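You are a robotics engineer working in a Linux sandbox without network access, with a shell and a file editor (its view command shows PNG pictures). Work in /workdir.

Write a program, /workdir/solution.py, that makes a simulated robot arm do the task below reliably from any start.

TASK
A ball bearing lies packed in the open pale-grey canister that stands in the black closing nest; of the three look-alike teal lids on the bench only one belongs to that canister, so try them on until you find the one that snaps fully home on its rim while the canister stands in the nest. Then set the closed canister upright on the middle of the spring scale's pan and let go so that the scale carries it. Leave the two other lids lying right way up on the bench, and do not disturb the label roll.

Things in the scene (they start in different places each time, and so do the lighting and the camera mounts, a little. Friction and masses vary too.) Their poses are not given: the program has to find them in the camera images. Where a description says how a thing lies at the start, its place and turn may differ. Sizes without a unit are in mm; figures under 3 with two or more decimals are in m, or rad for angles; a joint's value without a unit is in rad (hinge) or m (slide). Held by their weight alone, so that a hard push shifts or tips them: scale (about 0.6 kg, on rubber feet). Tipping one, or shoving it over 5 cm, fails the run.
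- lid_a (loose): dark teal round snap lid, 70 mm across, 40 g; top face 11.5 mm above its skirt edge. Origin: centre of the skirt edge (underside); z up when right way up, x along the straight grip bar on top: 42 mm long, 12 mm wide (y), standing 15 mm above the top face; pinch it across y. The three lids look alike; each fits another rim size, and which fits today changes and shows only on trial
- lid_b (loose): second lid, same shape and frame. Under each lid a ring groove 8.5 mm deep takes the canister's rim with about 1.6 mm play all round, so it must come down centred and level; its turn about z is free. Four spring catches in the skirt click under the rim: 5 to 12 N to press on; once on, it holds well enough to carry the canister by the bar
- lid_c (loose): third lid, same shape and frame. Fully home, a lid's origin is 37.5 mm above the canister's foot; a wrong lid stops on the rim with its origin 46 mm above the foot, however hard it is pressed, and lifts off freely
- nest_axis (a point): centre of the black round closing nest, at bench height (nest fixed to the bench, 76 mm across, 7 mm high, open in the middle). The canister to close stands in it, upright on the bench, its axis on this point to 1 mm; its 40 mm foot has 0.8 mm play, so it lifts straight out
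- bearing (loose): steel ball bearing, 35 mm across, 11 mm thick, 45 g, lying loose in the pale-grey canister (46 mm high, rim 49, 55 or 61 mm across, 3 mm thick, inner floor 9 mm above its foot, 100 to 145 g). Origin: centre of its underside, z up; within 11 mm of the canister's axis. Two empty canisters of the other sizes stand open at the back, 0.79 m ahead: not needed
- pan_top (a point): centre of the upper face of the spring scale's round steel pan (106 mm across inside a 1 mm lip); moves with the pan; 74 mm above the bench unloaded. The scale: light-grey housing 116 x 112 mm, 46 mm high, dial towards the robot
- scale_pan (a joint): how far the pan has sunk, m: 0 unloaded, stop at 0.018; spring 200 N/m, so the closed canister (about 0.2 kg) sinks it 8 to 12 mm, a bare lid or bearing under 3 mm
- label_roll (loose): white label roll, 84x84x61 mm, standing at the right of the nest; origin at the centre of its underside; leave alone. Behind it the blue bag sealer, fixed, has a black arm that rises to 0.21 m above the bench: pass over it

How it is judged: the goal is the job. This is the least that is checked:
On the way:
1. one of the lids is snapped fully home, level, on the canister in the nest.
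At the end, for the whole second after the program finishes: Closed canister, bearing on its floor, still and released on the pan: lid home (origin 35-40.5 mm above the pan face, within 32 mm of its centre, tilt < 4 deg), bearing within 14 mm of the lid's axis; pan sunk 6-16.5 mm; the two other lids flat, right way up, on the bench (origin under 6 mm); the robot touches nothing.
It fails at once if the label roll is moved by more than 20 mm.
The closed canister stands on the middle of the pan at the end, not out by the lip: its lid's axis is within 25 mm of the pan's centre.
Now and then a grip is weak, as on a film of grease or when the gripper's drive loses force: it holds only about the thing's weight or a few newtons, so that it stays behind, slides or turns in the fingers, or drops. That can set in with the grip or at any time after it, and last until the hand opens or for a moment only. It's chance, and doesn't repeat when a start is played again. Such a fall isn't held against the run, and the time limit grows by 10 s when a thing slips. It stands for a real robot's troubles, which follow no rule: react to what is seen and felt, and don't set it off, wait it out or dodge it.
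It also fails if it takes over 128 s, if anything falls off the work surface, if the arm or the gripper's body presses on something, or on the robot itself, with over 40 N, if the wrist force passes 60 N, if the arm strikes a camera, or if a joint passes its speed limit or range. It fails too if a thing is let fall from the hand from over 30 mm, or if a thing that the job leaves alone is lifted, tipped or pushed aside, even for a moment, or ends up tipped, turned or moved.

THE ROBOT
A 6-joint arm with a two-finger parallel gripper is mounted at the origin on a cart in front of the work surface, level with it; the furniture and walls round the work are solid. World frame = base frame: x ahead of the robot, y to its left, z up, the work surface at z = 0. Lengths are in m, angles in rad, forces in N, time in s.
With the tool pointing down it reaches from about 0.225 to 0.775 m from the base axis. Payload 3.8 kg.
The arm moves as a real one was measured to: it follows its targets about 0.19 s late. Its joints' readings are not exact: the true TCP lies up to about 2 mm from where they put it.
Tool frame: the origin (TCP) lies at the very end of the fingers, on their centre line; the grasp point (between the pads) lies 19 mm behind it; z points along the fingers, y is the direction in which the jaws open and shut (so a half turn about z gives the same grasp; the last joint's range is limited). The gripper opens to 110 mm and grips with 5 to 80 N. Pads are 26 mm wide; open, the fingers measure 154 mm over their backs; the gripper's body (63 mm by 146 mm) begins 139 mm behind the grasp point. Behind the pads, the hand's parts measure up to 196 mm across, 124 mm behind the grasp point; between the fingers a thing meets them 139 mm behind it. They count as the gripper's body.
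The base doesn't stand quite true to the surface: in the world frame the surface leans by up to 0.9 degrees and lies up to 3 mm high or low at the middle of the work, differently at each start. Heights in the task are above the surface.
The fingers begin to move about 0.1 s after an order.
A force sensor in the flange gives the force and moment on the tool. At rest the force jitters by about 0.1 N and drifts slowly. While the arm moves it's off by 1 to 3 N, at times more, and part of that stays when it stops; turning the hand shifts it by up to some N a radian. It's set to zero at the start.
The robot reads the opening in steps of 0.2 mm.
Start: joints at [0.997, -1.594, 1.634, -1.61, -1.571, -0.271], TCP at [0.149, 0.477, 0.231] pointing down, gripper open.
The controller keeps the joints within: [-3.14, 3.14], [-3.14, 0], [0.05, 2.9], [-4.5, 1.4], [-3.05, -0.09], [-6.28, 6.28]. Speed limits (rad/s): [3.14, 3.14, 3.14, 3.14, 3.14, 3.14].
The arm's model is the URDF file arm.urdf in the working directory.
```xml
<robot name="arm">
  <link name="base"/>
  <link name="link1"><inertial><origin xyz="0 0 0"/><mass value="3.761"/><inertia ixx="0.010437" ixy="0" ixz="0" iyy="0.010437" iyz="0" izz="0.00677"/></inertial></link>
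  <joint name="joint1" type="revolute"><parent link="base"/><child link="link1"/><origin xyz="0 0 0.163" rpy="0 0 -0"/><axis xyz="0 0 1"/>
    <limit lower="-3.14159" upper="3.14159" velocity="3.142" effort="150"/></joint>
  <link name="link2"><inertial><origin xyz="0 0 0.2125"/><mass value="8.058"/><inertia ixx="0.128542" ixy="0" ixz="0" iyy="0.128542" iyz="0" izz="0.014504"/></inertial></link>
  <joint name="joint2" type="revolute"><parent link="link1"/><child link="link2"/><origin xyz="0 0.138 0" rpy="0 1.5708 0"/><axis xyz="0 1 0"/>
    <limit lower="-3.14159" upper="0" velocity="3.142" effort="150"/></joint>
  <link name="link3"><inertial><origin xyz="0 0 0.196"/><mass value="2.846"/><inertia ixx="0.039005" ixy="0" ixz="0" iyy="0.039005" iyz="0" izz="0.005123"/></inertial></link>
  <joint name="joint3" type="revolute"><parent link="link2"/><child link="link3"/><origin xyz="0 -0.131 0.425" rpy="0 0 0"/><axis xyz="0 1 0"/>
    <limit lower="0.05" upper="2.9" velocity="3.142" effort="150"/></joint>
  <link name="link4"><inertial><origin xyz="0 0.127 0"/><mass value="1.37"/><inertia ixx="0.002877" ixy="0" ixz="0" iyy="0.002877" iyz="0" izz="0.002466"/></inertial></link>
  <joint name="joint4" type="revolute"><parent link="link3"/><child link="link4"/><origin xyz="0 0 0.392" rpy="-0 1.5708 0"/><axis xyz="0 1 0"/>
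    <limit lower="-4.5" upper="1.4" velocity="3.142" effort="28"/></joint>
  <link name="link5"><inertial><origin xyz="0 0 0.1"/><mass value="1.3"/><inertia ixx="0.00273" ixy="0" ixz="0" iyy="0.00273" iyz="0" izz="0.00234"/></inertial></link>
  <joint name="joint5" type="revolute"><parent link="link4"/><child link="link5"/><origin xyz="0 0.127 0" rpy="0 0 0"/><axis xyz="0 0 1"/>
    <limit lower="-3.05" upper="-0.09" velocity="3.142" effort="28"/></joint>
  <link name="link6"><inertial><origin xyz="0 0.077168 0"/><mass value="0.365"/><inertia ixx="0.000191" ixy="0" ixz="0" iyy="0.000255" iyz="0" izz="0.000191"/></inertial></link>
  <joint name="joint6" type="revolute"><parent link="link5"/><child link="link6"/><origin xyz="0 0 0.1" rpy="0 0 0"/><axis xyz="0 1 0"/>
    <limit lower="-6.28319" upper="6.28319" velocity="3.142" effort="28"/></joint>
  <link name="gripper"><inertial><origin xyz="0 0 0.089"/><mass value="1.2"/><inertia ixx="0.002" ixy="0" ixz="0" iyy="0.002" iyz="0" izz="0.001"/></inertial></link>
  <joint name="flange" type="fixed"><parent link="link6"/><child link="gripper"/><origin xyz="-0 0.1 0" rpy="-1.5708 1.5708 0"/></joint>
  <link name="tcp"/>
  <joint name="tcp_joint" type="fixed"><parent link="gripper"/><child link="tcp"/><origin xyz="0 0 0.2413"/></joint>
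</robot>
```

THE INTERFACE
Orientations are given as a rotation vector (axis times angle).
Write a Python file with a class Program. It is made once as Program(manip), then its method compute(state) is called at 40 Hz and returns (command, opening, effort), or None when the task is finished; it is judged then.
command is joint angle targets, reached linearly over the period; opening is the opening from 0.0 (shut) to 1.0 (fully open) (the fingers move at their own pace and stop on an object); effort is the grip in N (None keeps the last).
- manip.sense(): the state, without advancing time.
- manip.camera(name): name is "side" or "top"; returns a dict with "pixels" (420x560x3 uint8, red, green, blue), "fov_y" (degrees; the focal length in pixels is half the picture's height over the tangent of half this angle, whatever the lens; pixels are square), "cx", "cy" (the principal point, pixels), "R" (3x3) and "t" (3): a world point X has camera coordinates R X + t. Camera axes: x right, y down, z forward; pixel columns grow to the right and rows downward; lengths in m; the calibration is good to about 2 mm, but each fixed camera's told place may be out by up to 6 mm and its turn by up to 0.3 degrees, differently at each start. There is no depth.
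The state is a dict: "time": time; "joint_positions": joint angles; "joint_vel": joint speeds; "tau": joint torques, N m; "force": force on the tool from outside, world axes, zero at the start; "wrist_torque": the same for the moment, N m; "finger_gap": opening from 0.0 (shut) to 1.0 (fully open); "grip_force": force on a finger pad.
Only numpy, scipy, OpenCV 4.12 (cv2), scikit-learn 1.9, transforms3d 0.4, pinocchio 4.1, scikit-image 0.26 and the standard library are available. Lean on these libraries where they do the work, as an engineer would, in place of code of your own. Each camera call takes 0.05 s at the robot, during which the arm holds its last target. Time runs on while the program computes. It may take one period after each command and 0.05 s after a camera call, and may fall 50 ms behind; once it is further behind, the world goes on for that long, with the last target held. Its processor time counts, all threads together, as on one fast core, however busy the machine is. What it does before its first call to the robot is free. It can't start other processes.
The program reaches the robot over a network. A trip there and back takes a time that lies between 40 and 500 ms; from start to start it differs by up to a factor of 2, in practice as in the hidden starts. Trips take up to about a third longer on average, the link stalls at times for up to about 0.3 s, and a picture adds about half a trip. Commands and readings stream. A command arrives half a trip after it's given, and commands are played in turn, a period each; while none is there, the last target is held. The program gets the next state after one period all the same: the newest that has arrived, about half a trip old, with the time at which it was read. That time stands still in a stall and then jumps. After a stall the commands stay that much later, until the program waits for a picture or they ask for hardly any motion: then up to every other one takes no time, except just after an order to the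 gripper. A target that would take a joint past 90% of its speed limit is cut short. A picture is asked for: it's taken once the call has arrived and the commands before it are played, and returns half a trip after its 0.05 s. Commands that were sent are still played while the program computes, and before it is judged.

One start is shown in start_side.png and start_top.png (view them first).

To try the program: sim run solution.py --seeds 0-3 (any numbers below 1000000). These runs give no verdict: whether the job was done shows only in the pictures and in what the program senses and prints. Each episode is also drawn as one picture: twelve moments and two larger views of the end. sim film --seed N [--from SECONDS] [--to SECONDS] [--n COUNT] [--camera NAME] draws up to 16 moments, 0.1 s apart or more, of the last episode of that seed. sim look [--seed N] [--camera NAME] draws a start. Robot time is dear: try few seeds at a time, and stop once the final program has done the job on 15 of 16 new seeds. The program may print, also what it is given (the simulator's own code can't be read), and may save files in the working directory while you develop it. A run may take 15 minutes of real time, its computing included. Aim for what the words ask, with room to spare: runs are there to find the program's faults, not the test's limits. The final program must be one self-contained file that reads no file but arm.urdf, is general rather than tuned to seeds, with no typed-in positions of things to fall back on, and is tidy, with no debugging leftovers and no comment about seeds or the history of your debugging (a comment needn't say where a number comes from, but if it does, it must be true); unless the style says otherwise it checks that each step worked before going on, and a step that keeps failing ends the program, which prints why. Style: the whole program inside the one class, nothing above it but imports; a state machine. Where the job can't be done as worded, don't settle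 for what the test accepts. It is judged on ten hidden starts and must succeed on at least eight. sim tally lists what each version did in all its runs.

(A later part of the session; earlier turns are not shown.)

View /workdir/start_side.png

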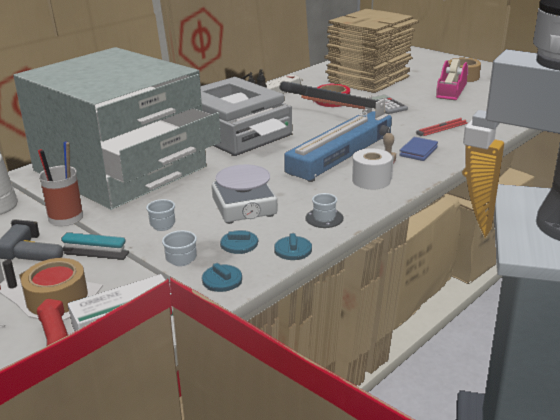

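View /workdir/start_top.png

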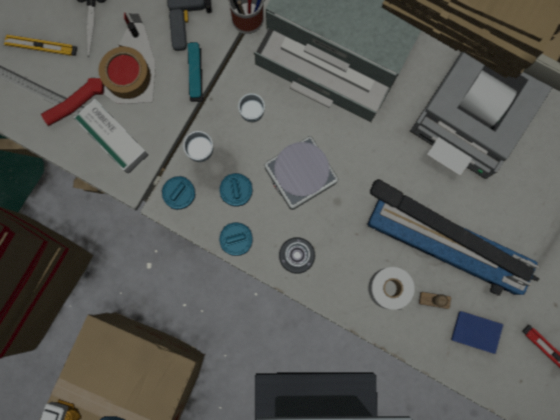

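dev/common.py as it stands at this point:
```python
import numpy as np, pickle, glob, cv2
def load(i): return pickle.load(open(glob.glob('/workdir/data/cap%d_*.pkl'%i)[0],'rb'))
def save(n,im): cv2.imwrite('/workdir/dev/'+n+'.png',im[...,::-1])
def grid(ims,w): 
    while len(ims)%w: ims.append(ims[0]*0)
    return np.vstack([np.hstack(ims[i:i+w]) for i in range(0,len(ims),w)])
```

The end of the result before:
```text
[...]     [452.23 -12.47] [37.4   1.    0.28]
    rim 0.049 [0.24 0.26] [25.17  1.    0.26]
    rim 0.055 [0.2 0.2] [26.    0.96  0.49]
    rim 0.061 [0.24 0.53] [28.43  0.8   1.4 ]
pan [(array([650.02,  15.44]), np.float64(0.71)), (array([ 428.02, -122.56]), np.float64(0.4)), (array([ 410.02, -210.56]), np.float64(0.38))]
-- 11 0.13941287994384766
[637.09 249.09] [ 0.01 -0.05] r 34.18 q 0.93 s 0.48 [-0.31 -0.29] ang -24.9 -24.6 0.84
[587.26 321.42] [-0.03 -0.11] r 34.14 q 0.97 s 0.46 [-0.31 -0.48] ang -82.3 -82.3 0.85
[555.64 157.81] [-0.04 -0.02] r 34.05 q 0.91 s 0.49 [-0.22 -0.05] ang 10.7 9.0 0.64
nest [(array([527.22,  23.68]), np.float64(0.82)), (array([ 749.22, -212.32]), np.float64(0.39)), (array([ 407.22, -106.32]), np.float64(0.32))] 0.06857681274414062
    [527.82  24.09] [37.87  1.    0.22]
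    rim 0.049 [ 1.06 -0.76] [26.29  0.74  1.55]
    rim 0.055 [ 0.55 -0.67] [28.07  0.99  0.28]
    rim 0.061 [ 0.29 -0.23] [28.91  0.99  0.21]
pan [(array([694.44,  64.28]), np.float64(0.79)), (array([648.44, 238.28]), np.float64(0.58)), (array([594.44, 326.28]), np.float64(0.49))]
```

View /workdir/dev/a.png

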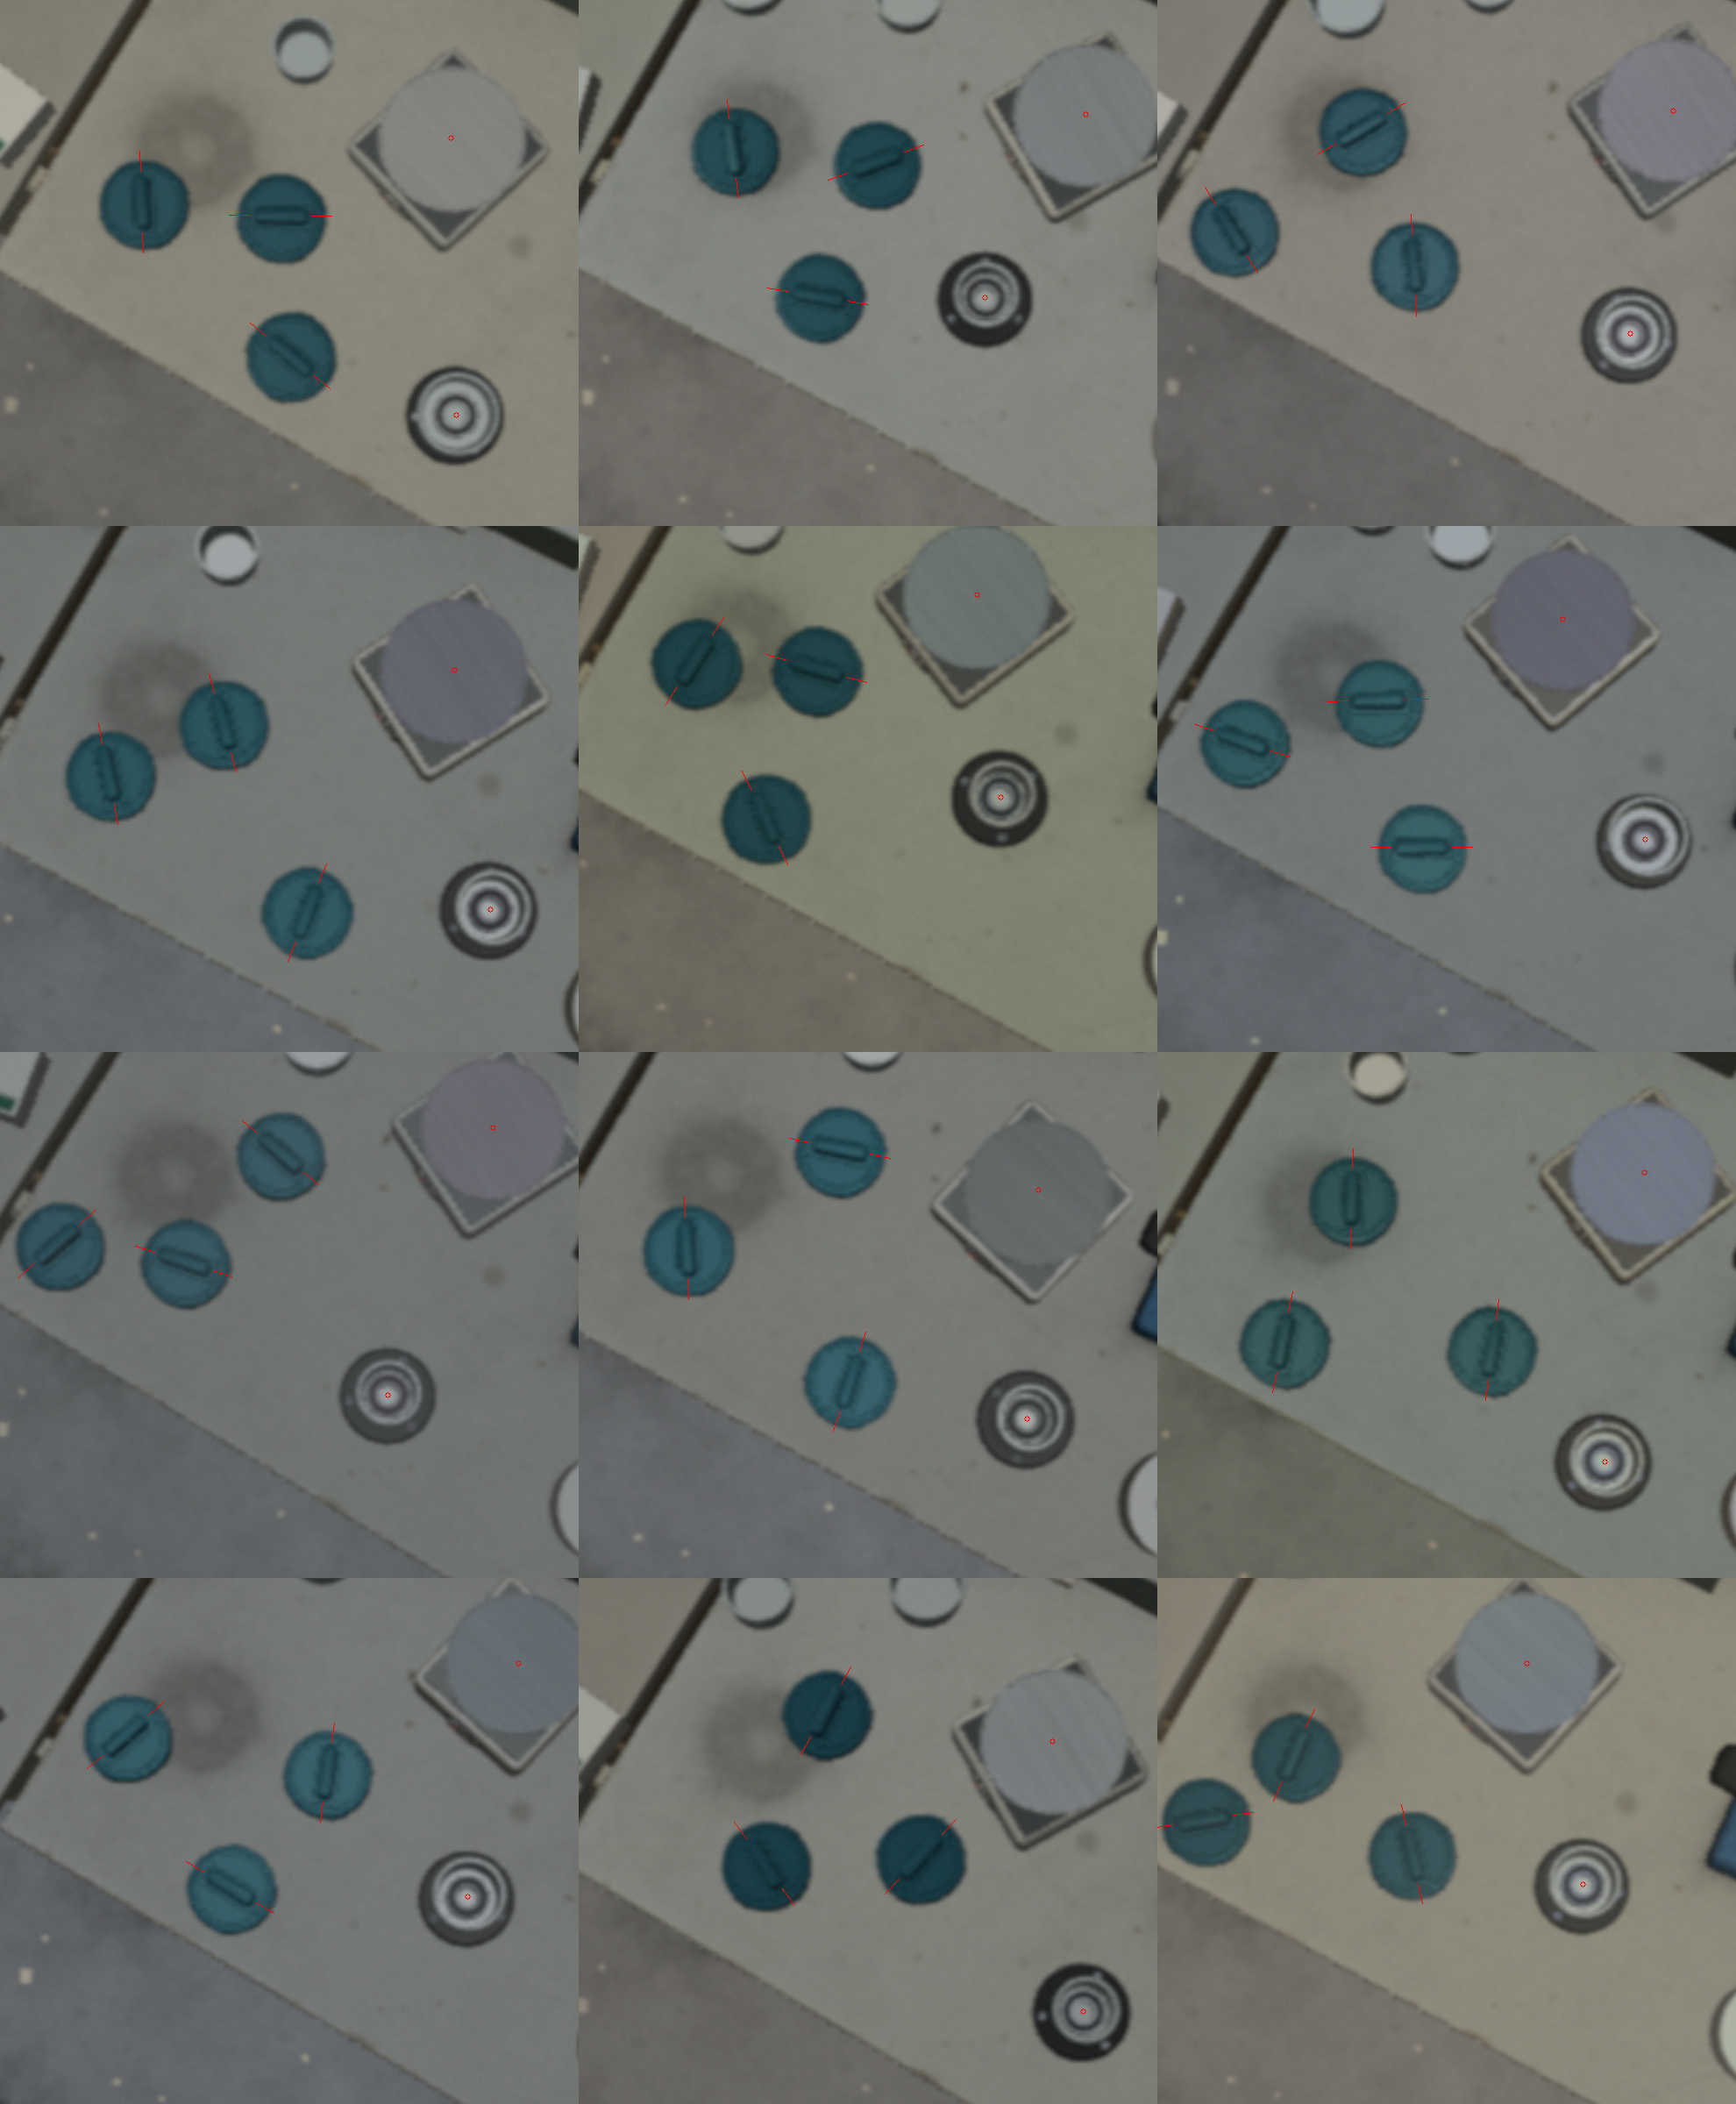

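```bash
cd /workdir/dev; cat > mot.py <<'E'
import pinocchio as pin, pickle
class Base(V):
    DT=0.025
    def __init__(s,m):
        s.m=m; s.model=pin.buildModelFromUrdf('arm.urdf'); s.data=s.model.createData(); s.fid=s.model.getFrameId('tcp')
        s.gen=None; s.log=[]; s.pics=[]; s.tag=''
    def fk(s,q):
        pin.framesForwardKinematics(s.model,s.data,np.asarray(q)); return s.data.oMf[s.fid].copy()
    def ik(s,p):
        c,n=np.cos(p[3]),np.sin(p[3])
        T=pin.SE3(np.array([[c,n,0],[n,-c,0],[0,0,-1.]]),p[:3].copy()); q=s.q.copy()
        for _ in range(10):
            e=pin.log6(s.fk(q).actInv(T)).vector
            if np.linalg.norm(e)<1e-6: break
            q+=np.linalg.solve(pin.computeFrameJacobian(s.model,s.data,q,s.fid),e)
        return q
    def compute(s,st):
        s.st=st
        if s.gen is None:
            s.q=np.array(st['joint_positions']); T=s.fk(s.q); s.p=np.r_[T.translation,np.arctan2(T.rotation[1,0],T.rotation[0,0])]; s.op=.11; s.ef=30; s.gen=s.run(); print(s.p)
        s.tcp=s.fk(st['joint_positions']).translation
        try: next(s.gen)
        except StopIteration:
            pickle.dump((s.log,s.pics),open('/workdir/data/exp.pkl','wb')); return None
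        s.q=s.ik(s.p)
        s.log.append((s.tag,np.r_[st['time'],s.p,s.tcp,st['force'],st['wrist_torque'],st['finger_gap']*.11,st['grip_force']]))
        return s.q,s.op/.11,s.ef
    def move(s,p,T):
        a=s.p.copy(); p=np.array(p,float); n=int(T/s.DT)
        for i in range(1,n+1):
            u=i/n; s.p=a+(p-a)*u**3*(10-15*u+6*u*u); yield
    def wait(s,T):
        for _ in range(int(T/s.DT)): yield
    def creep(s,v,F,zmin):
        f0=s.st['force'][2]
        while s.st['force'][2]-f0<F and s.p[2]>zmin:
            s.p[2]-=v*s.DT; yield
    def snap(s):
        t,d=s.m.camera('top'),s.m.camera('side'); s.pics.append((s.tag,s.p.copy(),dict(t),dict(d))); return s.prep(t)
E
cat > e1_.py <<'E'
class Program(Base):
    def run(s):
        c=s.snap(); L=s.lids(c); n=s.find(c,0.0035,0.038,True)[0][0]; n=s.fit_circle(c,c['grey'],n,0.0035,0.038,1)[0]
        l=L[2]; x,y=l[0]; a=l[5]; print(x,y,a,n)
        s.op=.036
        yield from s.move([x,y,.15,a],2.5)
        yield from s.move([x,y,.022,a],1.2)
        yield from s.wait(.8)
        s.tag='touch'; yield from s.creep(.004,4,0)
        yield from s.wait(1)
        z=s.tcp[2]; s.tag='up'
        yield from s.move([x,y,z+.003,a],.3); s.op=0; s.tag='close'
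        yield from s.wait(1.5); s.tag='lift'
        yield from s.move([x,y,z+.07,a],.8); s.snap()
        yield from s.move([*n,z+.07,a],1.2)
        yield from s.move([*n,z+.056,a],.5); yield from s.wait(.8); s.snap()
        s.tag='rim'; yield from s.creep(.004,10,z+.03); yield from s.wait(1); s.snap()
        s.tag='rel'; s.op=.036; yield from s.wait(1)
        s.p0=s.p.copy()
        yield from s.move(s.p+[0,0,.03,0],.5)
        yield from s.move(s.p+[-.13,0,0,0],.8); yield from s.wait(.3); s.snap()
E
cat vis.py mot.py e1_.py > e1.py; cd ..; sim run dev/e1.py --seeds 0; python3 -c "import matplotlib; print('mpl')"; cd dev; cat > showlog.py <<'E'
from common import *
import sys
np.set_printoptions(precision=2,suppress=True,linewidth=220)
log,pics=pickle.load(open('../data/exp.pkl','rb'))
for i,(t,r) in enumerate(log):
    if t in sys.argv[2:] and i%int(sys.argv[1])==0: print(i,t,'%.2f'%r[0],'cmd',r[1:4]*1e3,'tcp',r[5:8]*1e3,'F',r[8:11],'gap %.1f %.1f'%(r[14]*1e3,r[15]))
save('a',grid([np.vstack([p[2]['pixels'],p[3]['pixels']]) for p in pics[1:]],4))
E
python3 showlog.py 4 touch up close lift rim rel
```

View /workdir/dev/a.png

```text
seed 0: ran (26.31 s, 0.08 s of it while the program computed)
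  peaks (forces smoothed over 0.04 s; joint_speed as a share of its limit): {'wrist_N': 30.24, 'joint_speed': 0.88}
  printed:
    [ 0.14908636  0.4772498   0.23109345 -1.87359233]
    0.5092420949161092 0.16218362805458997 0.88649726 [0.46453152 0.03450064]
seed 0 drawn, picture: /workdir/pics/film_13_0.png
1 run
180 touch 5.20 cmd [509.24 162.18  21.8 ] tcp [509.24 162.18  22.02] F [ -4.42 -10.18  -0.19] gap 36.0 0.0
184 touch 5.31 cmd [509.24 162.18  21.4 ] tcp [509.25 162.18  22.01] F [ -4.28 -10.25  -0.08] gap 36.0 0.0
188 touch 5.39 cmd [509.24 162.18  21.  ] tcp [509.24 162.19  22.01] F [ -4.35 -10.24   0.16] gap 36.0 0.0
192 touch 5.51 cmd [509.24 162.18  20.6 ] tcp [509.25 162.18  21.97] F [ -4.29 -10.29   0.28] gap 36.0 0.0
196 touch 5.60 cmd [509.24 162.18  20.2 ] tcp [509.25 162.19  21.8 ] F [ -4.45 -10.53   0.04] gap 36.0 0.0
200 touch 5.71 cmd [509.24 162.18  19.8 ] tcp [509.25 162.18  21.45] F [ -4.03 -10.52   0.3 ] gap 36.0 0.0
204 touch 5.81 cmd [509.24 162.18  19.4 ] tcp [509.25 162.18  21.09] F [-3.98 -9.84  0.04] gap 36.0 0.0
208 touch 5.91 cmd [509.24 162.18  19.  ] tcp [509.24 162.19  20.69] F [ -4.09 -10.12   0.1 ] gap 36.0 0.0
212 touch 6.01 cmd [509.24 162.18  18.6 ] tcp [509.24 162.19  20.3 ] F [-4.19 -9.98  0.29] gap 36.0 0.0
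216 touch 6.11 cmd [509.24 162.18  18.2 ] tcp [509.24 162.18  19.9 ] F [ -4.14 -10.19   0.31] gap 36.0 0.0
220 touch 6.20 cmd [509.24 162.18  17.8 ] tcp [509.25 162.18  19.54] F [ -4.03 -10.07   0.24] gap 36.0 0.0
224 touch 6.31 cmd [509.24 162.18  17.4 ] tcp [509.24 162.19  19.1 ] F [ -4.36 -10.25  -0.13] gap 36.0 0.0
228 touch 6.39 cmd [509.24 162.18  17.  ] tcp [509.24 162.18  18.77] F [ -4.   -10.38   0.18] gap 36.0 0.0
232 touch 6.50 cmd [509.24 162.18  16.6 ] tcp [509.24 162.18  18.33] F [-4.13 -9.96  0.18] gap 36.0 0.0
236 touch 6.60 cmd [509.24 162.18  16.2 ] tcp [509.25 162.18  17.94] F [ -4.12 -10.34   0.23] gap 36.0 0.0
240 touch 6.71 cmd [509.24 162.18  15.8 ] tcp [509.25 162.18  17.5 ] F [-4.18 -9.99  0.16] gap 36.0 0.0
244 touch 6.81 cmd [509.24 162.18  15.4 ] tcp [509.24 162.18  17.1 ] F [ -4.02 -10.39   0.04] gap 36.0 0.0
248 touch 6.91 cmd [509.24 162.18  15.  ] tcp [509.25 162.18  16.7 ] F [-4.54 -9.78  0.21] gap 36.0 0.0
252 touch 7.01 cmd [509.24 162.18  14.6 ] tcp [509.24 162.18  16.3 ] F [ -4.25 -10.26   0.38] gap 36.0 0.0
256 touch 7.10 cmd [509.24 162.18  14.2 ] tcp [509.25 162.18  15.94] F [-4.24 -9.76  0.27] gap 36.0 0.0
260 touch 7.20 cmd [509.24 162.18  13.8 ] tcp [509.24 162.18  15.53] F [-4.26 -9.82  0.12] gap 36.0 0.0
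264 touch 7.31 cmd [509.24 162.18  13.4 ] tcp [509.24 162.19  15.1 ] F [ -3.89 -10.04   0.06] gap 36.0 0.0
268 touch 7.41 cmd [509.24 162.18  13.  ] tcp [509.26 162.18  14.71] F [ -4.47 -10.18   0.93] gap 36.0 0.3
272 touch 7.51 cmd [509.24 162.18  12.6 ] tcp [509.32 162.19  14.41] F [ -5.15 -10.04   3.35] gap 36.0 1.7
276 touch 7.61 cmd [509.24 162.18  12.6 ] tcp [509.45 162.2   14.2 ] F [ -5.46 -10.24   6.46] gap 36.0 3.2
280 touch 7.69 cmd [509.24 162.18  12.6 ] tcp [509.57 162.22  14.02] F [ -5.8  -10.04   9.21] gap 36.0 4.5
284 touch 7.81 cmd [509.24 162.18  12.6 ] tcp [509.73 162.22  13.79] F [ -6.76 -10.44  12.68] gap 36.0 6.4
288 touch 7.90 cmd [509.24 162.18  12.6 ] tcp [509.85 162.24  13.69] F [ -7.44 -10.26  14.83] gap 36.0 7.4
292 touch 8.01 cmd [509.24 162.18  12.6 ] tcp [509.91 162.24  13.64] F [ -7.57 -10.58  15.87] gap 36.0 7.8
296 touch 8.10 cmd [509.24 162.18  12.6 ] tcp [509.93 162.25  13.62] F [ -7.28 -10.16  16.14] gap 36.0 7.9
300 touch 8.20 cmd [509.24 162.18  12.6 ] tcp [509.94 162.25  13.62] F [ -7.39 -10.59  15.97] gap 36.0 8.0
304 touch 8.30 cmd [509.24 162.18  12.6 ] tcp [509.95 162.24  13.62] F [ -7.35 -10.44  15.88] gap 36.0 8.0
308 touch 8.41 cmd [509.24 162.18  12.6 ] tcp [509.95 162.24  13.62] F [ -7.72 -10.64  16.17] gap 36.0 8.0
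312 touch 8.51 cmd [509.24 162.18  12.6 ] tcp [509.95 162.24  13.62] F [ -7.59 -10.42  15.97] gap 36.0 8.0
316 up 8.60 cmd [509.24 162.18  13.63] tcp [509.95 162.25  13.62] F [ -7.64 -10.5   16.3 ] gap 36.0 8.0
320 up 8.69 cmd [509.24 162.18  16.1 ] tcp [509.95 162.24  13.61] F [ -7.7  -10.43  16.24] gap 36.0 8.0
324 close 8.81 cmd [509.24 162.18  16.62] tcp [509.94 162.24  13.61] F [ -7.6  -10.66  16.27] gap 36.0 8.0
328 close 8.91 cmd [509.24 162.18  16.62] tcp [509.88 162.24  13.75] F [ -6.83 -10.71  13.57] gap 36.0 6.7
332 close 9.00 cmd [509.24 162.18  16.62] tcp [509.68 162.22  14.41] F [ -3.93 -10.46   3.52] gap 36.0 1.7
336 close 9.11 cmd [509.24 162.18  16.62] tcp [509.29 162.19  15.45] F [ -4.55 -10.48  -0.01] gap 36.0 0.0
340 close 9.21 cmd [509.24 162.18  16.62] tcp [509.28 162.18  16.16] F [ -4.48 -10.63  -0.24] gap 16.1 0.0
344 close 9.31 cmd [509.24 162.18  16.62] tcp [509.25 162.19  16.44] F [ -4.12 -10.57  -0.43] gap 9.7 30.0
348 close 9.41 cmd [509.24 162.18  16.62] tcp [509.22 162.18  16.52] F [ -4.23 -10.1   -0.34] gap 9.7 30.0
352 close 9.45 cmd [509.24 162.18  16.62] tcp [509.21 162.18  16.54] F [ -4.07 -10.21  -0.58] gap 9.7 30.0
356 close 9.60 cmd [509.24 162.18  16.62] tcp [509.22 162.18  16.58] F [ -4.03 -10.26  -0.39] gap 9.7 30.0
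360 close 9.70 cmd [509.24 162.18  16.62] tcp [509.2  162.18  16.57] F [ -4.17 -10.36  -0.38] gap 9.7 30.0
364 close 9.81 cmd [509.24 162.18  16.62] tcp [509.21 162.18  16.58] F [ -4.23 -10.41  -0.41] gap 9.7 30.0
368 close 9.91 cmd [509.24 162.18  16.62] tcp [509.22 162.18  16.59] F [ -4.23 -10.43  -0.53] gap 9.7 30.0
372 close 10.00 cmd [509.24 162.18  16.62] tcp [509.21 162.18  16.58] F [ -3.95 -10.37  -0.49] gap 9.7 30.0
376 close 10.10 cmd [509.24 162.18  16.62] tcp [509.21 162.18  16.58] F [ -4.23 -10.44  -0.37] gap 9.7 30.0
380 close 10.21 cmd [509.24 162.18  16.62] tcp [509.21 162.18  16.59] F [ -4.03 -10.22  -0.65] gap 9.7 30.0
384 lift 10.29 cmd [509.24 162.18  16.64] tcp [509.21 162.19  16.58] F [ -4.1  -10.51  -0.54] gap 9.7 30.0
388 lift 10.40 cmd [509.24 162.18  18.61] tcp [509.22 162.18  16.59] F [ -4.16 -10.24  -0.51] gap 9.7 30.0
392 lift 10.51 cmd [509.24 162.18  25.94] tcp [509.21 162.19  16.58] F [ -4.05 -10.15  -0.4 ] gap 9.7 30.0
396 lift 10.61 cmd [509.24 162.18  38.61] tcp [509.21 162.18  16.59] F [ -4.21 -10.42  -0.63] gap 9.7 30.0
400 lift 10.69 cmd [509.24 162.18  54.03] tcp [509.14 162.17  16.74] F [ -3.97 -10.27  -0.34] gap 9.7 30.0
404 lift 10.80 cmd [509.24 162.18  68.5 ] tcp [509.07 162.17  18.83] F [ -4.73 -10.88  -1.24] gap 9.7 30.0
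408 lift 10.90 cmd [509.24 162.18  78.7 ] tcp [509.05 162.17  24.79] F [ -3.39 -10.62  -1.65] gap 9.7 30.0
412 lift 11.00 cmd [509.24 162.18  83.14] tcp [509.16 162.17  35.18] F [ -3.73 -10.43  -1.99] gap 9.7 30.0
416 lift 11.11 cmd [509.24 162.17  83.62] tcp [509.39 162.19  49.69] F [ -4.18 -11.22  -1.38] gap 9.7 30.0
420 lift 11.94 cmd [508.79 160.88  83.62] tcp [509.22 162.18  83.56] F [-3.96 -9.8  -0.8 ] gap 9.7 30.0
424 lift 12.05 cmd [506.94 155.6   83.62] tcp [509.21 162.19  83.58] F [ -4.2  -10.12  -0.85] gap 9.7 30.0
428 lift 12.15 cmd [503.27 145.13  83.62] tcp [509.21 162.18  83.58] F [ -3.87 -10.1   -0.83] gap 9.7 30.0
432 lift 12.25 cmd [497.9  129.8   83.62] tcp [509.09 161.86  83.57] F [-3.78 -9.47 -0.73] gap 9.7 30.0
436 lift 12.34 cmd [491.31 110.98  83.62] tcp [508.51 160.19  83.57] F [-3.8  -9.18 -0.49] gap 9.7 30.0
440 lift 12.45 cmd [484.22  90.72  83.62] tcp [506.65 154.86  83.56] F [-4.84 -9.01  0.24] gap 9.7 30.0
444 lift 12.55 cmd [477.43  71.33  83.62] tcp [503.4  145.32  83.59] F [-3.98 -8.2   0.36] gap 9.7 30.0
448 lift 12.65 cmd [471.7   54.97  83.62] tcp [498.65 131.32  83.64] F [-3.64 -8.99 -0.02] gap 9.7 30.0
452 lift 12.75 cmd [467.58  43.21  83.62] tcp [492.72 113.92  83.69] F [ -5.41 -10.23   0.5 ] gap 9.7 30.0
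456 lift 12.85 cmd [465.29  36.67  83.62] tcp [486.19  94.89  83.72] F [-5.03 -9.93 -0.24] gap 9.7 30.0
460 lift 12.95 cmd [464.56  34.59  83.62] tcp [479.71  76.35  83.73] F [ -4.31 -11.19   0.31] gap 9.7 30.0
464 lift 13.05 cmd [464.53  34.5   83.5 ] tcp [473.99  60.24  83.7 ] F [ -4.11 -11.16  -0.2 ] gap 9.7 30.0
468 lift 13.15 cmd [464.53  34.5   81.33] tcp [469.6   48.1   83.67] F [ -3.44 -11.13  -0.66] gap 9.7 30.0
472 lift 13.25 cmd [464.53  34.5   76.62] tcp [466.82  40.49  83.66] F [ -4.26 -10.44  -0.54] gap 9.7 30.0
476 lift 13.34 cmd [464.53  34.5   71.9 ] tcp [465.5   37.    83.63] F [ -4.22 -10.23  -0.27] gap 9.7 30.0
480 lift 13.45 cmd [464.53  34.5   69.74] tcp [464.89  35.34  83.09] F [-4.59 -9.47  0.43] gap 9.7 30.0
484 lift 13.54 cmd [464.53  34.5   69.62] tcp [464.74  34.82  81.19] F [-4.44 -9.5  -0.05] gap 9.7 30.0
488 lift 13.65 cmd [464.53  34.5   69.62] tcp [464.58  34.61  77.12] F [ -4.53 -10.2   -0.65] gap 9.7 30.0
492 lift 13.75 cmd [464.53  34.5   69.62] tcp [464.53  34.55  73.39] F [-4.28 -9.95 -0.3 ] gap 9.7 30.0
496 lift 13.84 cmd [464.53  34.5   69.62] tcp [464.45  34.53  71.21] F [ -4.37 -10.39  -0.34] gap 9.7 30.0
500 lift 13.95 cmd [464.53  34.5   69.62] tcp [464.46  34.52  70.13] F [-4.79 -9.95 -0.01] gap 9.7 30.0
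504 lift 14.04 cmd [464.53  34.5   69.62] tcp [464.49  34.51  69.8 ] F [-4.36 -9.71 -0.1 ] gap 9.7 30.0
508 lift 14.15 cmd [464.53  34.5   69.62] tcp [464.5   34.51  69.66] F [-4.43 -9.67 -0.03] gap 9.7 30.0
512 lift 14.25 cmd [464.53  34.5   69.62] tcp [464.5   34.51  69.61] F [-4.42 -9.96  0.16] gap 9.7 30.0
516 rim 15.08 cmd [464.53  34.5   69.42] tcp [464.5   34.51  69.59] F [-4.53 -9.71 -0.  ] gap 9.7 30.0
520 rim 15.19 cmd [464.53  34.5   69.02] tcp [464.5   34.51  69.59] F [-4.27 -9.72 -0.12] gap 9.7 30.0
524 rim 15.29 cmd [464.53  34.5   68.62] tcp [464.5   34.51  69.59] F [-4.5  -9.66 -0.03] gap 9.7 30.0
528 rim 15.39 cmd [464.53  34.5   68.22] tcp [464.51  34.51  69.55] F [ -4.39 -10.12  -0.02] gap 9.7 30.0
532 rim 15.49 cmd [464.53  34.5   67.82] tcp [464.51  34.51  69.34] F [ -4.44 -10.09  -0.16] gap 9.7 30.0
536 rim 15.59 cmd [464.53  34.5   67.42] tcp [464.51  34.51  69.02] F [ -4.46 -10.31   0.11] gap 9.7 30.0
540 rim 15.69 cmd [464.53  34.5   67.02] tcp [464.5   34.51  68.65] F [ -4.19 -10.24  -0.37] gap 9.7 30.0
544 rim 15.78 cmd [464.53  34.5   66.62] tcp [464.5   34.51  68.34] F [-4.09 -9.95 -0.46] gap 9.7 30.0
548 rim 15.89 cmd [464.53  34.5   66.22] tcp [464.5   34.51  67.88] F [ -3.98 -10.1   -0.22] gap 9.7 30.0
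552 rim 15.99 cmd [464.53  34.5   65.82] tcp [464.5   34.5   67.49] F [-4.4  -9.98 -0.03] gap 9.7 30.0
556 rim 16.09 cmd [464.53  34.5   65.42] tcp [464.51  34.51  67.09] F [-4.07 -9.93  0.04] gap 9.7 30.0
560 rim 16.18 cmd [464.53  34.5   65.02] tcp [464.5   34.5   66.72] F [ -4.32 -10.18  -0.13] gap 9.7 30.0
564 rim 16.28 cmd [464.53  34.5   64.62] tcp [464.5   34.51  66.31] F [ -4.41 -10.02  -0.36] gap 9.7 30.0
568 rim 16.38 cmd [464.53  34.5   64.22] tcp [464.5   34.51  65.92] F [ -4.53 -10.21   0.07] gap 9.7 30.0
572 rim 16.49 cmd [464.53  34.5   63.82] tcp [464.5   34.51  65.49] F [ -4.1  -10.18  -0.14] gap 9.7 30.0
576 rim 16.59 cmd [464.53  34.5   63.42] tcp [464.51  34.51  65.09] F [ -4.27 -10.28  -0.42] gap 9.7 30.0
580 rim 16.69 cmd [464.53  34.5   63.02] tcp [464.49  34.51  64.77] F [-4.47 -9.69 -0.31] gap 9.7 30.0
584 rim 16.79 cmd [464.53  34.5   62.62] tcp [464.5   34.51  64.46] F [ -4.25 -10.25  -0.65] gap 9.7 30.0
588 rim 16.88 cmd [464.53  34.5   62.22] tcp [464.51  34.5   64.14] F [ -3.76 -10.2   -0.12] gap 9.7 30.0
592 rim 16.99 cmd [464.53  34.5   61.82] tcp [464.51  34.51  63.71] F [ -4.07 -10.43  -0.08] gap 9.7 30.0
596 rim 17.09 cmd [464.53  34.5   61.42] tcp [464.5   34.51  63.32] F [ -4.02 -10.27   0.27] gap 9.7 30.0
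600 rim 17.19 cmd [464.53  34.5   61.02] tcp [464.5   34.51  62.91] F [ -4.03 -10.28  -0.01] gap 9.7 30.0
604 rim 17.28 cmd [464.53  34.5   60.62] tcp [464.5   34.51  62.55] F [-4.08 -9.97 -0.06] gap 9.7 30.0
608 rim 17.39 cmd [464.53  34.5   60.22] tcp [464.5   34.51  62.12] F [ -3.84 -10.57  -0.07] gap 9.7 30.0
612 rim 17.49 cmd [464.53  34.5   59.82] tcp [464.51  34.51  61.72] F [ -4.14 -10.54  -0.39] gap 9.7 30.0
616 rim 17.59 cmd [464.53  34.5   59.42] tcp [464.5   34.5   61.32] F [ -4.16 -10.14  -0.53] gap 9.7 30.0
620 rim 17.68 cmd [464.53  34.5   59.02] tcp [464.5   34.51  60.95] F [ -4.74 -10.2   -0.43] gap 9.7 30.0
624 rim 17.78 cmd [464.53  34.5   58.62] tcp [464.48  34.52  60.55] F [ -4.8  -10.2    0.05] gap 9.7 30.0
628 rim 17.88 cmd [464.53  34.5   58.22] tcp [464.46  34.53  60.15] F [-4.78 -9.91 -0.03] gap 9.7 30.0
632 rim 17.98 cmd [464.53  34.5   57.82] tcp [464.47  34.53  59.75] F [-4.86 -9.72  0.22] gap 9.7 30.0
636 rim 18.08 cmd [464.53  34.5   57.42] tcp [464.5   34.55  59.37] F [-4.24 -9.7   0.25] gap 9.7 30.0
640 rim 18.19 cmd [464.53  34.5   57.02] tcp [464.49  34.59  58.93] F [-4.89 -9.69  1.12] gap 9.7 30.0
644 rim 18.29 cmd [464.53  34.5   56.62] tcp [464.48  34.64  58.56] F [-4.86 -8.94  1.88] gap 9.7 30.0
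648 rim 18.39 cmd [464.53  34.5   56.22] tcp [464.51  34.69  58.2 ] F [-5.3  -8.94  3.36] gap 9.7 30.0
652 rim 18.49 cmd [464.53  34.5   55.82] tcp [464.57  34.67  57.87] F [-5.37 -8.96  4.35] gap 9.7 30.0
656 rim 18.59 cmd [464.53  34.5   55.42] tcp [464.63  34.62  57.55] F [-5.77 -9.04  5.82] gap 9.7 30.0
660 rim 18.68 cmd [464.53  34.5   55.02] tcp [464.69  34.59  57.24] F [-5.77 -9.06  6.25] gap 9.7 30.0
664 rim 18.77 cmd [464.53  34.5   54.62] tcp [464.69  34.57  56.87] F [-5.32 -9.3   3.14] gap 9.7 30.0
668 rim 18.88 cmd [464.53  34.5   54.22] tcp [464.49  34.56  56.17] F [-4.22 -9.83  0.44] gap 9.7 30.0
672 rim 18.99 cmd [464.53  34.5   53.82] tcp [464.46  34.58  55.72] F [-4.79 -9.99  0.6 ] gap 9.7 30.0
676 rim 19.07 cmd [464.53  34.5   53.42] tcp [464.46  34.59  55.39] F [ -4.7  -10.07   0.63] gap 9.7 30.0
680 rim 19.19 cmd [464.53  34.5   53.02] tcp [464.46  34.6   54.93] F [-4.95 -9.4   0.82] gap 9.7 30.0
684 rim 19.29 cmd [464.53  34.5   52.62] tcp [464.46  34.6   54.53] F [-5.04 -9.74  0.54] gap 9.7 30.0
688 rim 19.39 cmd [464.53  34.5   52.22] tcp [464.45  34.59  54.11] F [-4.92 -9.35  0.65] gap 9.7 30.0
692 rim 19.49 cmd [464.53  34.5   51.82] tcp [464.43  34.57  53.66] F [ -3.82 -10.23  -1.14] gap 9.7 30.0
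696 rim 19.59 cmd [464.53  34.5   51.42] tcp [464.44  34.54  53.26] F [-4.26 -9.8  -0.58] gap 9.7 30.0
700 rim 19.69 cmd [464.53  34.5   51.02] tcp [464.44  34.56  52.88] F [-4.37 -9.71 -0.05] gap 9.7 30.0
704 rim 19.78 cmd [464.53  34.5   50.62] tcp [464.58  34.55  52.71] F [-5.98 -8.97  7.29] gap 9.7 30.0
708 rim 19.89 cmd [464.53  34.5   50.52] tcp [464.81  34.53  52.63] F [-8.03 -8.74 13.47] gap 9.7 30.0
712 rim 19.98 cmd [464.53  34.5   50.52] tcp [464.98  34.52  52.51] F [-9.16 -8.59 17.04] gap 9.7 30.0
716 rim 20.09 cmd [464.53  34.5   50.52] tcp [465.12  34.52  52.3 ] F [-10.21  -7.98  22.03] gap 9.7 30.0
720 rim 20.19 cmd [464.53  34.5   50.52] tcp [465.27  34.51  52.13] F [-11.19  -7.69  25.87] gap 9.7 30.1
724 rim 20.29 cmd [464.53  34.5   50.52] tcp [465.37  34.5   52.04] F [-12.07  -7.61  28.09] gap 9.7 30.1
728 rim 20.39 cmd [464.53  34.5   50.52] tcp [465.41  34.5   52.  ] F [-12.19  -7.65  28.86] gap 9.7 30.1
732 rim 20.48 cmd [464.53  34.5   50.52] tcp [465.42  34.49  52.  ] F [-12.26  -7.52  28.46] gap 9.7 30.1
736 rim 20.57 cmd [464.53  34.5   50.52] tcp [465.43  34.5   51.99] F [-12.16  -7.55  29.12] gap 9.7 30.1
740 rim 20.68 cmd [464.53  34.5   50.52] tcp [465.43  34.5   51.98] F [-12.29  -7.69  29.45] gap 9.7 30.1
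744 rim 20.79 cmd [464.53  34.5   50.52] tcp [465.43  34.5   51.98] F [-12.31  -7.71  29.03] gap 9.7 30.1
748 rel 21.64 cmd [464.53  34.5   50.52] tcp [465.44  34.49  51.98] F [-12.47  -7.39  29.13] gap 9.7 30.1
752 rel 21.74 cmd [464.53  34.5   50.52] tcp [465.44  34.5   51.99] F [-12.55  -7.72  29.23] gap 9.7 30.1
756 rel 21.84 cmd [464.53  34.5   50.52] tcp [465.43  34.5   51.98] F [-12.28  -7.44  29.27] gap 9.7 30.1
760 rel 21.93 cmd [464.53  34.5   50.52] tcp [465.31  34.48  51.71] F [-4.08 -9.89  0.84] gap 14.5 0.0
764 rel 22.03 cmd [464.53  34.5   50.52] tcp [464.91  34.37  50.92] F [ -3.4  -10.58   4.63] gap 32.9 2.1
768 rel 22.14 cmd [464.53  34.5   50.52] tcp [464.97  34.34  50.91] F [ -3.27 -10.58   4.7 ] gap 35.8 2.2
772 rel 22.23 cmd [464.53  34.5   50.52] tcp [464.98  34.33  50.91] F [ -3.71 -10.56   4.63] gap 36.0 2.2
776 rel 22.34 cmd [464.53  34.5   50.52] tcp [464.98  34.33  50.91] F [ -3.12 -10.51   4.43] gap 36.0 2.2
780 rel 22.44 cmd [464.53  34.5   50.52] tcp [464.98  34.33  50.9 ] F [ -3.28 -10.59   4.44] gap 36.0 2.2
784 rel 22.54 cmd [464.53  34.5   50.52] tcp [464.98  34.33  50.91] F [ -3.2  -10.99   4.45] gap 36.0 2.2
788 rel 22.63 cmd [464.53  34.5   51.31] tcp [464.98  34.33  50.91] F [ -3.34 -10.64   4.31] gap 36.0 2.2
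792 rel 22.74 cmd [464.53  34.5   57.57] tcp [464.98  34.33  50.91] F [ -3.37 -10.8    4.71] gap 36.0 2.2
796 rel 22.84 cmd [464.53  34.5   68.31] tcp [464.98  34.33  50.91] F [ -3.3  -10.72   4.49] gap 36.0 2.2
800 rel 22.94 cmd [464.53  34.5   77.41] tcp [464.91  34.35  50.99] F [ -3.48 -10.2    3.53] gap 36.0 1.7
804 rel 23.03 cmd [464.53  34.5   80.48] tcp [464.48  34.49  52.2 ] F [ -4.73 -10.05  -0.56] gap 36.0 0.0
808 rel 23.13 cmd [463.61  34.5   80.52] tcp [464.4   34.52  57.39] F [-3.88 -9.77 -0.44] gap 36.0 0.0
812 rel 23.24 cmd [455.    34.5   80.52] tcp [464.59  34.48  66.47] F [ -4.75 -10.34   0.16] gap 36.0 0.0
816 rel 23.33 cmd [435.21  34.5   80.52] tcp [464.74  34.45  73.47] F [-4.06 -9.76  0.44] gap 36.0 0.0
820 rel 23.44 cmd [407.13  34.5   80.52] tcp [464.59  34.47  78.  ] F [-4.11 -9.58 -0.05] gap 36.0 0.0
824 rel 23.53 cmd [377.21  34.5   80.52] tcp [462.44  34.47  79.45] F [-2.88 -9.37 -0.77] gap 36.0 0.0
828 rel 23.63 cmd [352.62  34.5   80.52] tcp [454.24  34.41  80.2 ] F [-1.7  -9.73 -0.38] gap 36.0 0.0
832 rel 23.73 cmd [338.4   34.5   80.52] tcp [437.32  34.3   80.7 ] F [ -2.8  -10.29   0.45] gap 36.0 0.0
836 rel 23.83 cmd [334.57  34.5   80.52] tcp [413.13  34.14  81.27] F [ -1.53 -10.07   0.21] gap 36.0 0.0
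840 rel 23.94 cmd [334.53  34.5   80.52] tcp [384.23  34.03  81.69] F [ -2.25 -10.71   0.34] gap 36.0 0.0
844 rel 24.04 cmd [334.53  34.5   80.52] tcp [361.3   34.1   81.64] F [-6.45 -9.2  -0.47] gap 36.0 0.0
848 rel 24.14 cmd [334.53  34.5   80.52] tcp [346.3   34.26  81.26] F [-5.08 -9.84  0.42] gap 36.0 0.0
Traceback (most recent call last):
  File "<string>", line 1, in <module>
    import matplotlib; print('mpl')
    ^^^^^^^^^^^^^^^^^
ModuleNotFoundError: No module named 'matplotlib'
```

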